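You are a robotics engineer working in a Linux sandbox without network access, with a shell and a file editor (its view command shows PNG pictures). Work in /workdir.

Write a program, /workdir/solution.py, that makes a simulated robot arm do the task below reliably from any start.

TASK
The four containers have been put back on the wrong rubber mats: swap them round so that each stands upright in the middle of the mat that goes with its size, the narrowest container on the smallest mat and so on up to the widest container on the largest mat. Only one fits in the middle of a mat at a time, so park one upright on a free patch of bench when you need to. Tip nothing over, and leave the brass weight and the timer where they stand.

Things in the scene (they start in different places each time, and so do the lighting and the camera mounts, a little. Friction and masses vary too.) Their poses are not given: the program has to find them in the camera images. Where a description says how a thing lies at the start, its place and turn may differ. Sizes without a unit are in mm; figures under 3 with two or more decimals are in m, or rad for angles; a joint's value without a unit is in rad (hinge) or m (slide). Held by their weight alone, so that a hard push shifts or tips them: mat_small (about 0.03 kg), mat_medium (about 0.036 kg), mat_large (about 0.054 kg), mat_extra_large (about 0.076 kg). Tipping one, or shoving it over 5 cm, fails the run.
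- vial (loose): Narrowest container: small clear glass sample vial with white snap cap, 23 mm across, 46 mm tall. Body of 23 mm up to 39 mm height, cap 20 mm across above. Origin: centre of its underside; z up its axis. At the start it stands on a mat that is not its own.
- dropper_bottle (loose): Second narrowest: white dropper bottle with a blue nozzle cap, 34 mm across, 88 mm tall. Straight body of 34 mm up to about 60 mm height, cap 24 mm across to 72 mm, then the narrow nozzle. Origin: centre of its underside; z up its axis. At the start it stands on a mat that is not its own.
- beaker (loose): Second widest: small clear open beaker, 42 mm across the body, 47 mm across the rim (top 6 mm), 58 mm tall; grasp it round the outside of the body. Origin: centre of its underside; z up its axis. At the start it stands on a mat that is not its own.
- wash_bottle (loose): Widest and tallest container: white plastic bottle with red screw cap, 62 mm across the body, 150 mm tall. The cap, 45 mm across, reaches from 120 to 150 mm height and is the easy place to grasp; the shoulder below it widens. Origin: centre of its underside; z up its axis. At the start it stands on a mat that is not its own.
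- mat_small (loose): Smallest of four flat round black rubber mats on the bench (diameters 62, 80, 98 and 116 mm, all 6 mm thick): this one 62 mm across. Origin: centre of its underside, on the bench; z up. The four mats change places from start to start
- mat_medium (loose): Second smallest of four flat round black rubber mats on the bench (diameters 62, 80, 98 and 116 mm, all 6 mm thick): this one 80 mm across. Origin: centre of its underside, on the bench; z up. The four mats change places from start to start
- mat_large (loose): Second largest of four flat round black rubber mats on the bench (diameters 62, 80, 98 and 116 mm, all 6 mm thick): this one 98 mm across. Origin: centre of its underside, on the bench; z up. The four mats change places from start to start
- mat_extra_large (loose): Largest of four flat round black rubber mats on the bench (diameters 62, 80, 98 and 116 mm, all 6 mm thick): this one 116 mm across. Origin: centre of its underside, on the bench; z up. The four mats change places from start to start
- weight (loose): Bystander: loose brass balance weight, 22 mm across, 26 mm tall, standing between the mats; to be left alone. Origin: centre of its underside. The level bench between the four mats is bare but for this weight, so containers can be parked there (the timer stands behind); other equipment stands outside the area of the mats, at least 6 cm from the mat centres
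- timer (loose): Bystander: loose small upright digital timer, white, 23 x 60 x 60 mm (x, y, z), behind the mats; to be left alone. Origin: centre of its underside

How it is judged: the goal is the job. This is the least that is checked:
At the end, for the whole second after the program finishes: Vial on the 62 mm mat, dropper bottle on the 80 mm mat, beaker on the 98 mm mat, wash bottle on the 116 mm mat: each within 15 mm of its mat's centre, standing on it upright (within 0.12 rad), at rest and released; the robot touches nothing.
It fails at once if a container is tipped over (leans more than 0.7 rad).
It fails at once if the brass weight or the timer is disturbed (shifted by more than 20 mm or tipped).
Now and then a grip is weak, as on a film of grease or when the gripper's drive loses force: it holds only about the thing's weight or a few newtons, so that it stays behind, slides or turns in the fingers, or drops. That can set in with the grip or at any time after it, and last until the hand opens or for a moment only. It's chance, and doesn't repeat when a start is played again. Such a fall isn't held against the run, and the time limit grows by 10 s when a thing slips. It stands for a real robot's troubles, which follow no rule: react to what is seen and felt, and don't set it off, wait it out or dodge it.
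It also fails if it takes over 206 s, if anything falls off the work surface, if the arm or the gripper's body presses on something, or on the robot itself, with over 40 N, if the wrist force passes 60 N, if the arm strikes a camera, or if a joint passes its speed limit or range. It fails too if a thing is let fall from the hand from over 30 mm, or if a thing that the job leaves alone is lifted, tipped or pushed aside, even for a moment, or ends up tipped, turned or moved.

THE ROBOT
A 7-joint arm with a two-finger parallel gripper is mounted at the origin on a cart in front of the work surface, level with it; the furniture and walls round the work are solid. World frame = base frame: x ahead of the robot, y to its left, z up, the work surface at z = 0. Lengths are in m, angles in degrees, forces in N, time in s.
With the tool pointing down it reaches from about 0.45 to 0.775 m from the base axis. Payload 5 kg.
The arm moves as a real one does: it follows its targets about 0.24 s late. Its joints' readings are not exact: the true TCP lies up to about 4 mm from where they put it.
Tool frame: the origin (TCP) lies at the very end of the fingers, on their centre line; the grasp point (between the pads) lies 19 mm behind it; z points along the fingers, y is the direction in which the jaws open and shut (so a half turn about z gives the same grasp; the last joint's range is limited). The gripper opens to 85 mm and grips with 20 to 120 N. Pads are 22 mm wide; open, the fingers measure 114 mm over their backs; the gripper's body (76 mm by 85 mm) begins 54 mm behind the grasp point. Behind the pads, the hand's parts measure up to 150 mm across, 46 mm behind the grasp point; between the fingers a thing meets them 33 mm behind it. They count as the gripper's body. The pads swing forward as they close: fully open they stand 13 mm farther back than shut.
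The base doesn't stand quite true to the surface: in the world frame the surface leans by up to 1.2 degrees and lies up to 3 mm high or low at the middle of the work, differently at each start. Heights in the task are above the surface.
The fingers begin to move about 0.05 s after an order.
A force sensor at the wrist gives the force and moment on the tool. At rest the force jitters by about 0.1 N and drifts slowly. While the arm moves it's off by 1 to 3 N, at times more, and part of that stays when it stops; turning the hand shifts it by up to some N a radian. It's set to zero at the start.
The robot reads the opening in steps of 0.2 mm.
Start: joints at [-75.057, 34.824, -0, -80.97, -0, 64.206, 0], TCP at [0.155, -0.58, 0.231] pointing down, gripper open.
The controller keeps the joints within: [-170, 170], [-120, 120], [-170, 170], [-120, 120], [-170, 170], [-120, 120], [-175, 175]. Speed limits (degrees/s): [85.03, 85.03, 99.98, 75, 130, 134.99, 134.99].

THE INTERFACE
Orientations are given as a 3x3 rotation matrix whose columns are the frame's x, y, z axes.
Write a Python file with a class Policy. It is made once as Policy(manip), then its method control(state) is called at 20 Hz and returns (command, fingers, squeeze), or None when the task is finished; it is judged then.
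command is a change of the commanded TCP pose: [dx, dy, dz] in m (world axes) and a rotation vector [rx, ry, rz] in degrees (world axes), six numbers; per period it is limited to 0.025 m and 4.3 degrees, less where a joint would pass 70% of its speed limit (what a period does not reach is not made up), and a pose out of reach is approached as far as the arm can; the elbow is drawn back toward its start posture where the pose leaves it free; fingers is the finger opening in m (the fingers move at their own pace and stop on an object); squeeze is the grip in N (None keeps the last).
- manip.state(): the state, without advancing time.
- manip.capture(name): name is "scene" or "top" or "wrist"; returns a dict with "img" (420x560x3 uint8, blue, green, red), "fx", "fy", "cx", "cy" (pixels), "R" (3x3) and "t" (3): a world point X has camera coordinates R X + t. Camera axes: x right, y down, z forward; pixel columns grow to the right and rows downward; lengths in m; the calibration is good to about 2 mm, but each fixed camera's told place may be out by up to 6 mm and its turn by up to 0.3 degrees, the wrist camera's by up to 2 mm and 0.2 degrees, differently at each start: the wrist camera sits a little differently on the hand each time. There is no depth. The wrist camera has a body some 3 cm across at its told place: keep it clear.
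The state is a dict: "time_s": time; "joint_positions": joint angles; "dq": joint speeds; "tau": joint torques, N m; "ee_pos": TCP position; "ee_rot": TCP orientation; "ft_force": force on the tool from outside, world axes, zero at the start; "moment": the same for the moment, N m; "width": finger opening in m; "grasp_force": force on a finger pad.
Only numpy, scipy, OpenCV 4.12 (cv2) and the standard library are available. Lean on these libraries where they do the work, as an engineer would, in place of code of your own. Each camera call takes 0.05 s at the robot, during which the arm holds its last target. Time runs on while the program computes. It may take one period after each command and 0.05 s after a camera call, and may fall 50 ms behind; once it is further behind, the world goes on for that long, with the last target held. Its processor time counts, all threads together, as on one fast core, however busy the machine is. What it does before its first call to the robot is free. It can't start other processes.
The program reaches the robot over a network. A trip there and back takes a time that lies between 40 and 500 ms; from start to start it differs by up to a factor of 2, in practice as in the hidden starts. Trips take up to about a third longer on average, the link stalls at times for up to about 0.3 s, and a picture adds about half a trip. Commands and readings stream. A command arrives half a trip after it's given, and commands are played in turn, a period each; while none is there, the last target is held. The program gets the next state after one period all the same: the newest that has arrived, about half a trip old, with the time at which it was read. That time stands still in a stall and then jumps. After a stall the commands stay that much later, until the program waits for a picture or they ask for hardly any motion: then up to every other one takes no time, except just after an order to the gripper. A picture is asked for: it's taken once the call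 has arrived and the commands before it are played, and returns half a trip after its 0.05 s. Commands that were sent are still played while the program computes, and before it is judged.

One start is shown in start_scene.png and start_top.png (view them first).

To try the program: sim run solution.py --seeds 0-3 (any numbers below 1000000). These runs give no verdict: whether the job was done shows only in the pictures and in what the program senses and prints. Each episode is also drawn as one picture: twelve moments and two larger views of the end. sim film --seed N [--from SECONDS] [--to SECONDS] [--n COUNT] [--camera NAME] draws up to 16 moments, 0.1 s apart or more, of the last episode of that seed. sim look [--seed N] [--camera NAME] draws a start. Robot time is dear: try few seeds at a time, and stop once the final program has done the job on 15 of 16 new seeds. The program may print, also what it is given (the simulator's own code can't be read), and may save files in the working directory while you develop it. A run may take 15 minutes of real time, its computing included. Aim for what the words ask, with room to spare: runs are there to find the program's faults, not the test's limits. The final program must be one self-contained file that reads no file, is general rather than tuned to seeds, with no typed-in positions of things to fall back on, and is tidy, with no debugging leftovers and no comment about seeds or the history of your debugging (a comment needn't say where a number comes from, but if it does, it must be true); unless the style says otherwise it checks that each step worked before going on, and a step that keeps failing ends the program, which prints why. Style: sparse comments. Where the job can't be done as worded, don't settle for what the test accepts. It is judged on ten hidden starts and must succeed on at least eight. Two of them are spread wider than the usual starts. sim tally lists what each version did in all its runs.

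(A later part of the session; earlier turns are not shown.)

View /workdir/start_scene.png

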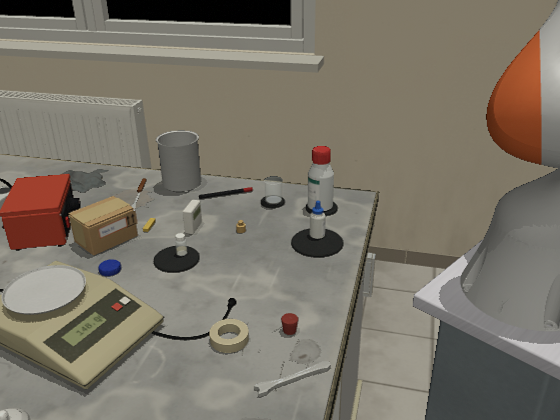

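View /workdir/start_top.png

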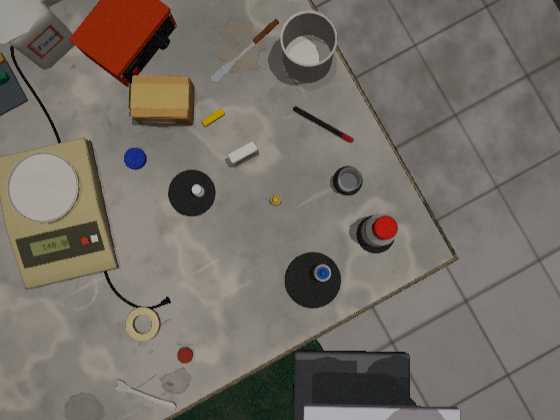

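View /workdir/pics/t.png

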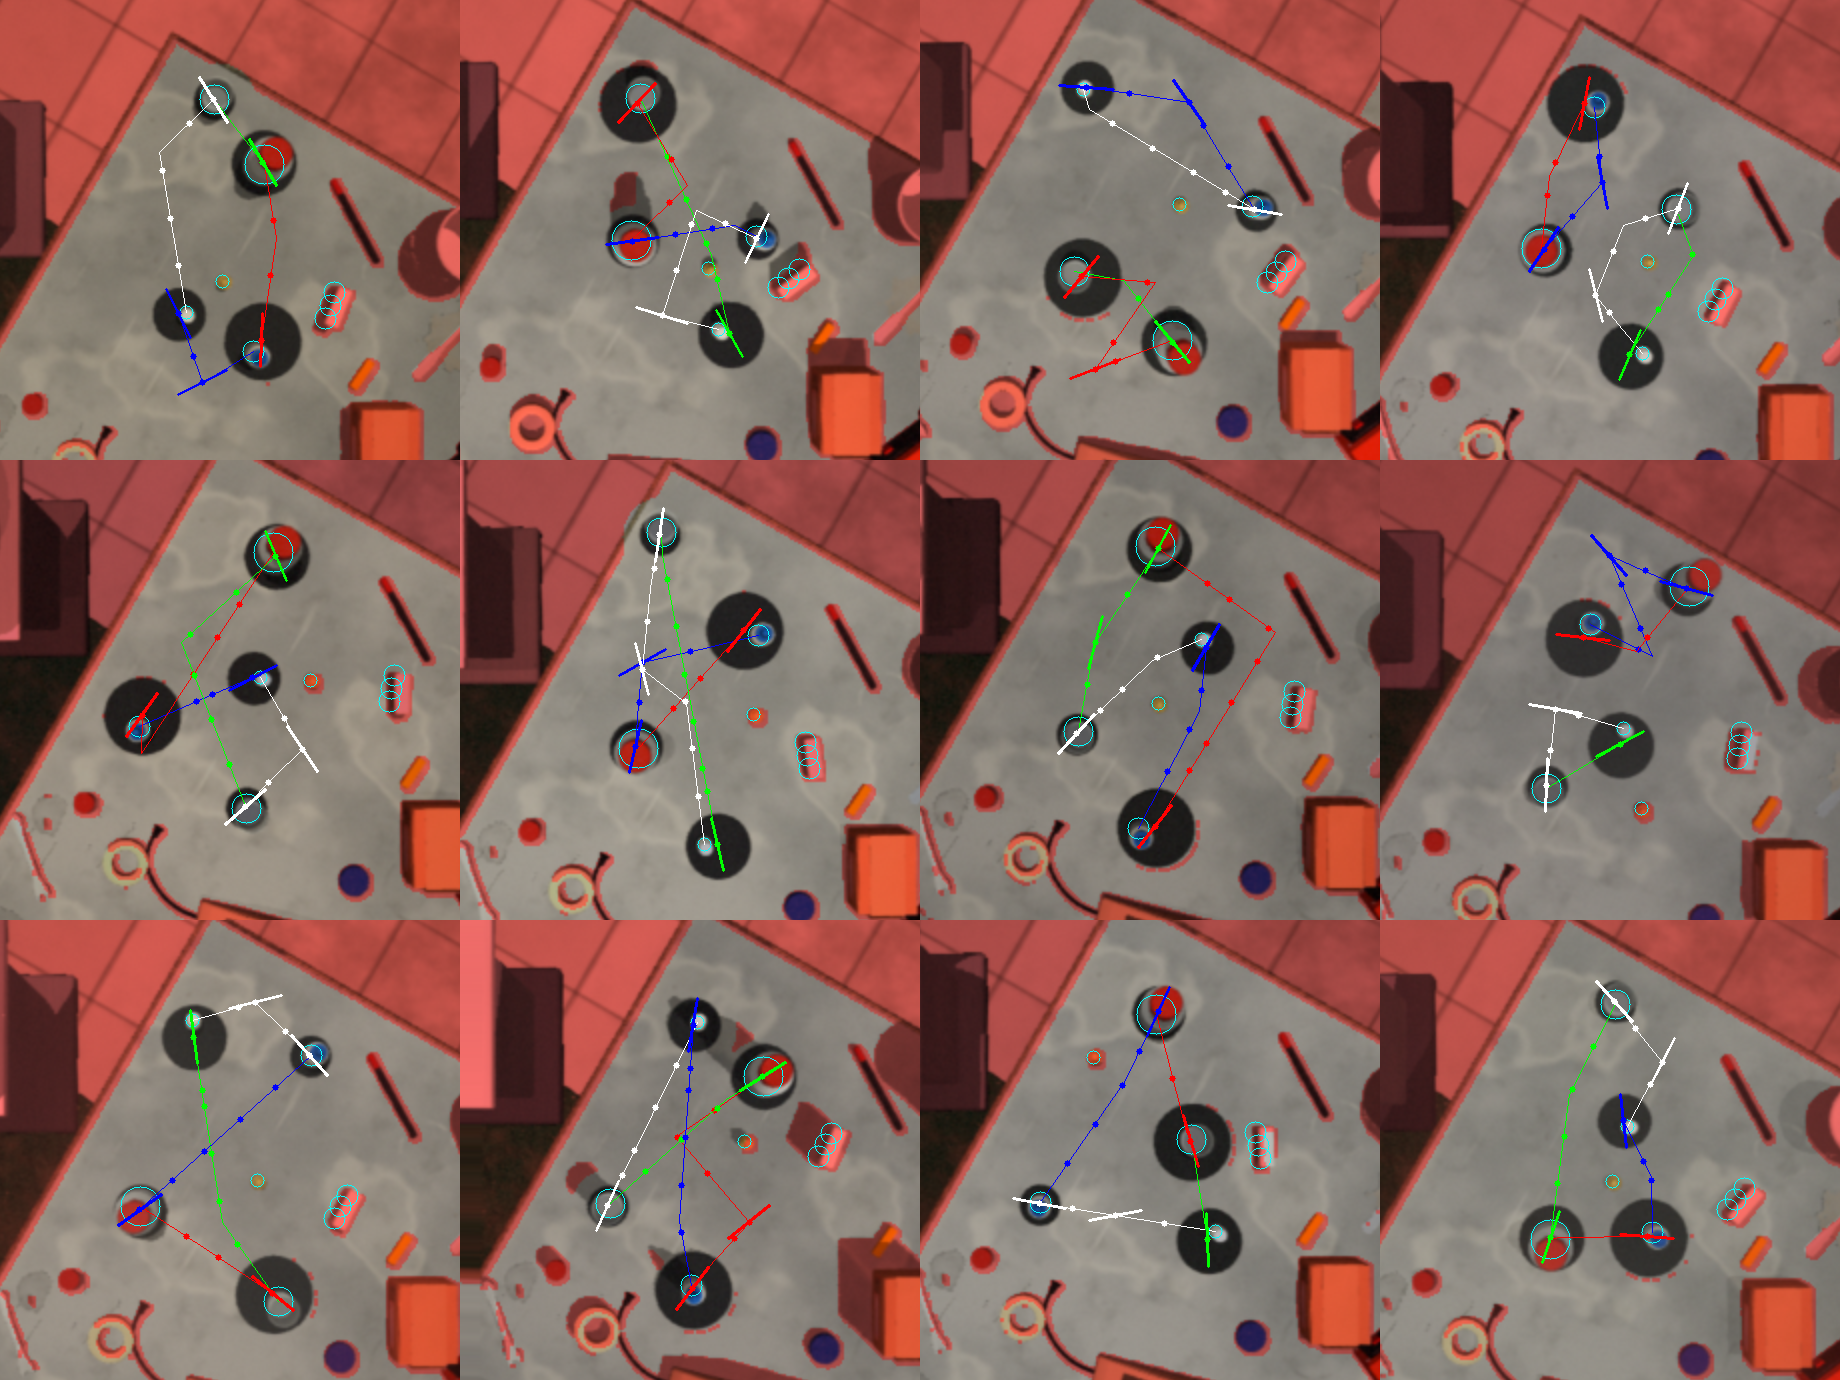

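```bash
cd /workdir; cat > hook.py <<'E'

import pickle, time as _t
np.set_printoptions(precision=1, suppress=True, linewidth=200)
_Base = Policy
class _M:
    def __init__(s, m, log): s.m, s.log = m, log
    def state(s): return s.m.state()
    def capture(s, n):
        c = s.m.capture(n); s.log['shots'].append((s.m.state()['time_s'], n, c)); return c
class Policy(_Base):
    def __init__(s, m):
        s.log = {'shots': [], 'st': [], 'ev': []}; s.name = 'data/r_%d.pkl' % (_t.time()*1000 % 1e8)
        super().__init__(_M(m, s.log)); print(s.name); s.chk=[]
        global _P; _P = s
    def say(s, *a):
        print('%.1f' % s.state['time_s'], *a); s.log['ev'].append((s.state['time_s'], a))
    def control(s, st):
        try: r = super().control(st)
        except Exception:
            import traceback; print(traceback.format_exc()); r = None
        s.log['st'].append((st, s.pose.copy(), s.fingers))
        if r is None or len(s.log['st']) % 3400 == 0:
            if r is None:
                s.say('END', [round(1e3*float(span(a,b)),1) for a,b in zip(s.bench.things,s.bench.mats)], 'plane', s.bench.plane*1e3, 'toperr', s.bench.top_error*1e3)
            s.log['top'] = s.log['shots'][0][2]
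            pickle.dump(s.log, open(s.name, 'wb'))
        return r
    def transfer(s, i, goal):
        s.i = i; s.say('MOVE', KINDS[i].name, s.bench.things[i]*1e3, '->', goal*1e3)
        yield from super().transfer(i, goal)
    def locate(s, view, i, search):
        p = s.bench.things[i].copy(); s.log['ev'].append((s.state['time_s'], ('locate', i, p, len(s.log['shots'])-1)))
        super().locate(view, i, search)
        s.say('  loc', i, (s.bench.things[i]-p)[:2]*1e3, 'score %.2f' % view.match(KINDS[i].rings, s.bench.things[i][None])[0])
    def touch_down(s, lowest):
        s.say('  checks', s.chk); s.chk=[]
        yield from super().touch_down(lowest)
        s.say('  touch %.1f' % (1e3*(s.pose[2]-s.bench.ground(s.pose)[2]-KINDS[s.i].grip_height)), 'w %.1f' % (1e3*s.state['width']))
_fn = View.find_near
def _find_near(v, rings, base, radius, step=0.0015):
    r = _fn(v, rings, base, radius, step)
    if step == 0.001:
        _P.chk.append('%.1f/%.2f' % (1e3*span(r[0], base), r[1])); _P.log['ev'].append((_P.state['time_s'], ('held', _P.i, r[0], len(_P.log['shots'])-1)))
    return r
View.find_near = _find_near
E
cat solution.py hook.py > dev.py; sim run dev.py --seeds 0-2
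```

```text
seed 0: ran (127.3 s, 1.04 s of it while the program computed)
  peaks (forces smoothed over 0.04 s; joint_speed as a share of its limit): {'wrist_N': 32.64, 'joint_speed': 0.7}
  printed:
    data/r_15723321.pkl
    3.6   loc 0 [-3.9 -0.3] score 0.66
    8.5   loc 1 [-2.9 -1.2] score 0.75
    10.4   loc 2 [-3.  -1.4] score 0.71
    14.7   loc 3 [-3.5 -2.6] score 0.40
    14.7 MOVE wash bottle [565.3 399.2   9.6] -> [451.6 443.6   7.6]
    16.2   loc 3 [1.  0.4] score 0.43
    22.6   checks ['1.6/0.41', '0.1/0.41', '0.1/0.42', '0.1/0.42']
    24.7   touch 0.2 w 44.3
    26.2   loc 3 [ 0.5 -0.3] score 0.44
    26.2 MOVE beaker [419.2 297.9   8. ] -> [567.9 402.4  10.9]
    28.9   loc 2 [-0.9  2.4] score 0.80
    36.8   checks ['9.2/0.25', '0.4/0.26', '0.4/0.22', '0.0/0.25']
    38.4   touch 0.7 w 41.2
    40.7   loc 2 [-0.5 -0.5] score 0.81
    40.7 MOVE wash bottle [452.1 443.3   4.2] -> [429.9 307.6   9.4]
    42.2   loc 3 [-2.5  1.5] score 0.36
    47.0   checks ['2.2/0.35', '0.9/0.33', '3.8/0.25']
    50.6   touch 5.1 w 44.1
    52.3   loc 3 [-2.7  2. ] score 0.36
    Trying again: the wash bottle slipped
    52.3 MOVE wash bottle [474.6 407.6   4.3] -> [429.9 307.6   9.4]
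    52.8   loc 3 [-0.1 -0.1] score 0.36
    59.5   checks ['1.8/0.35', '0.1/0.33', '0.2/0.33', '0.0/0.34']
    61.2   touch 0.2 w 44.3
    62.9   loc 3 [-0.4 -0.5] score 0.36
    62.9 MOVE dropper bottle [686.7 200.4   5.7] -> [591.3  44.9   7.6]
    64.8   loc 1 [-0.6  1.7] score 0.83
    73.0   checks ['2.6/0.37', '0.1/0.37', '0.1/0.37', '0.1/0.37', '0.1/0.37']
    74.8   touch 0.3 w 32.1
    76.7   loc 1 [ 0.  -0.2] score 0.84
    76.7 MOVE vial [431.9  25.3   4.4] -> [689.7 207.8   7.7]
    78.5   loc 0 [2.3 3.7] score 0.81
    82.6   checks ['7.5/0.38', '9.4/0.50']
    85.6   touch 0.1 w 21.9
    87.9   loc 0 [-0.5 -0.3] score 0.80
    Trying again: the vial slipped
    87.9 MOVE vial [433.8  28.7   4.8] -> [689.7 207.8   7.7]
    87.9   loc 0 [0. 0.] score 0.80
    92.1   checks ['7.3/0.38', '9.7/0.50']
    95.5   touch 0.0 w 21.9
    97.6   loc 0 [-0.6  0. ] score 0.80
    Trying again: the vial slipped
    97.6 MOVE vial [433.1  28.7   4.7] -> [689.7 207.8   7.7]
    97.6   loc 0 [ 0.  -0.3] score 0.80
    101.7   checks ['7.1/0.38', '9.7/0.50']
    104.7   touch 0.2 w 21.9
    106.8   loc 0 [-0.6  0.2] score 0.80
    Trying again: the vial slipped
    106.8 MOVE vial [432.5  28.5   4.7] -> [689.7 207.8   7.7]
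    106.8   loc 0 [0. 0.] score 0.80
    111.0   checks ['7.5/0.38', '9.5/0.50']
    114.0   touch 0.1 w 21.9
    116.2   loc 0 [-0.6 -0.3] score 0.80
    Trying again: the vial slipped
    116.2 MOVE vial [431.8  28.2   4.7] -> [689.7 207.8   7.7]
    116.2   loc 0 [0.1 0.2] score 0.80
    120.5   checks ['7.4/0.38', '9.5/0.50']
    123.5   touch 0.1 w 21.9
    125.6   loc 0 [-0.6  0. ] score 0.80
    Giving up: moving the vial keeps failing: the vial slipped
    125.6 END [314.6, 153.7, 3.2, 1.8] plane [ 1.8 14.9  3.5] toperr [-2.1 -1.6  0. ]
seed 1: ran (82.78 s, 0.74 s of it while the program computed)
  peaks (forces smoothed over 0.04 s; joint_speed as a share of its limit): {'wrist_N': 21.15, 'joint_speed': 0.62}
  printed:
    data/r_15723291.pkl
    3.4   loc 2 [ 5.2 -8.1] score 0.70
    4.7   loc 3 [ 7. -6.] score 0.36
    6.6   loc 1 [ 5.7 -6. ] score 0.72
    10.6   loc 0 [ 4.6 -6.6] score 0.79
    10.6 MOVE dropper bottle [581.2 328.5   4.1] -> [504.2 373.    4.9]
    14.5   loc 1 [ 0.3 -0.6] score 0.73
    19.6   checks ['0.7/0.38', '0.0/0.38', '2.5/0.37']
    24.4   touch 1.3 w 32.1
    26.3   loc 1 [0.1 0. ] score 0.60
    Trying again: the dropper bottle slipped
    26.3 MOVE wash bottle [598.   47.    4.9] -> [593.5 310.6   3.9]
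    28.5   loc 3 [-0.5 -0.4] score 0.34
    36.3   checks ['0.6/0.31', '0.1/0.32', '0.0/0.31', '0.1/0.31', '0.7/0.30']
    37.7   touch 1.0 w 44.3
    39.2   loc 3 [-0.6 -0.4] score 0.36
    39.2 MOVE beaker [521.7 -51.7   5.1] -> [595.3  42.3   4.4]
    41.6   loc 2 [0.5 1.1] score 0.66
    47.4   checks ['1.1/0.34', '0.1/0.35', '0.0/0.32']
    49.4   touch -0.6 w 41.5
    51.4   loc 2 [0.6 0.5] score 0.79
    51.4 MOVE vial [478.4 269.4   4.5] -> [520.9 -52.5   4.4]
    53.3   loc 0 [0.4 2.7] score 0.77
    63.8   checks ['1.8/0.79', '0.3/0.75', '0.2/0.74', '0.3/0.73', '0.3/0.72', '0.3/0.70', '0.3/0.70']
    65.7   touch -0.4 w 21.9
    67.7   loc 0 [0.3 0.7] score 0.78
    67.7 MOVE dropper bottle [504.4 373.   -1.9] -> [468.  272.3   4.8]
    71.1   loc 1 [ 2.1 -0.1] score 0.63
    77.6   checks ['1.7/0.37', '0.1/0.37', '0.0/0.38', '0.3/0.37']
    79.2   touch 0.5 w 32.1
    81.1   loc 1 [ 0.  -0.5] score 0.71
    All four containers stand on their mats.
    81.1 END [0.7, 2.8, 0.4, 1.3] plane [-2.8 -0.2  5.8] toperr [ 6.2 -7.3  0. ]
seed 2: ran (116.59 s, 0.72 s of it while the program computed)
  peaks (forces smoothed over 0.04 s; joint_speed as a share of its limit): {'wrist_N': 20.86, 'joint_speed': 0.67}
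  printed:
    data/r_15723281.pkl
    3.7   loc 2 [-3.1 -5.2] score 0.82
    5.8   loc 1 [-3.9 -3.1] score 0.82
    10.4   loc 3 [-2.7 -2.5] score 0.41
    15.1   loc 0 [-7.  -6.4] score 0.82
    15.1 MOVE vial [587.3 345.    6.1] -> [506.5 327.1   3.8]
    17.3   loc 0 [4.  0.5] score 0.78
    24.0   checks ['1.3/0.77', '0.2/0.78', '0.2/0.81']
    26.0   touch -0.2 w 21.9
    28.5   loc 0 [1.8 0.6] score 0.67
    28.5 MOVE beaker [474.4   0.1   0.5] -> [610.7 355.9   6.8]
    31.6   loc 2 [-0.6  1.3] score 0.85
    40.4   checks ['1.3/0.22', '0.2/0.24', '10.2/0.25']
    52.9   touch 1.0 w 41.2
    55.1   loc 2 [-0.6 -1.1] score 0.86
    Trying again: the beaker slipped
    55.1 MOVE wash bottle [460.8 215.7   2.7] -> [468.5   9.7   1.1]
    57.4   loc 3 [1.1 0.3] score 0.39
    63.7   checks ['1.1/0.32', '0.1/0.32', '0.6/0.32', '2.7/0.32']
    68.7   touch 1.1 w 44.3
    70.4   loc 3 [ 0.5 -2.5] score 0.47
    Trying again: the wash bottle slipped
    70.4 MOVE wash bottle [520.7  90.7  -3.7] -> [468.5   9.7   1.1]
    72.6   loc 3 [-3.9  3.5] score 0.38
    78.4   checks ['2.9/0.35', '0.0/0.34', '0.1/0.34']
    80.2   touch 0.3 w 44.3
    81.8   loc 3 [ 2.5 -2. ] score 0.37
    81.8 MOVE dropper bottle [648.1 209.3   3.2] -> [462.3 214.2   8.7]
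    83.8   loc 1 [0.2 3.7] score 0.82
    91.8   checks ['2.7/0.40', '0.1/0.40', '0.1/0.40', '0.1/0.40', '0.1/0.40']
    96.4   touch -0.7 w 32.1
    98.5   loc 1 [0.6 0.7] score 0.84
    98.5 MOVE vial [508.4 327.8  -0.3] -> [647.9 215.2   4.4]
    101.2   loc 0 [-3.9 -0.1] score 0.67
    111.2   checks ['2.1/0.49', '0.4/0.44', '0.6/0.66', '0.7/0.49', '0.2/0.45', '0.6/0.47']
    112.7   touch 1.1 w 21.7
    114.9   loc 0 [ 0.5 -1.8] score 0.79
    All four containers stand on their mats.
    114.9 END [2.7, 3.5, 3.8, 3.5] plane [ 1.5 17.  -0.1] toperr [-3.6 -3.5  0. ]
seed 0 drawn, picture: /workdir/pics/film_15_0.png
seed 1 drawn, picture: /workdir/pics/film_15_1.png
seed 2 drawn, picture: /workdir/pics/film_15_2.png
3 run
```

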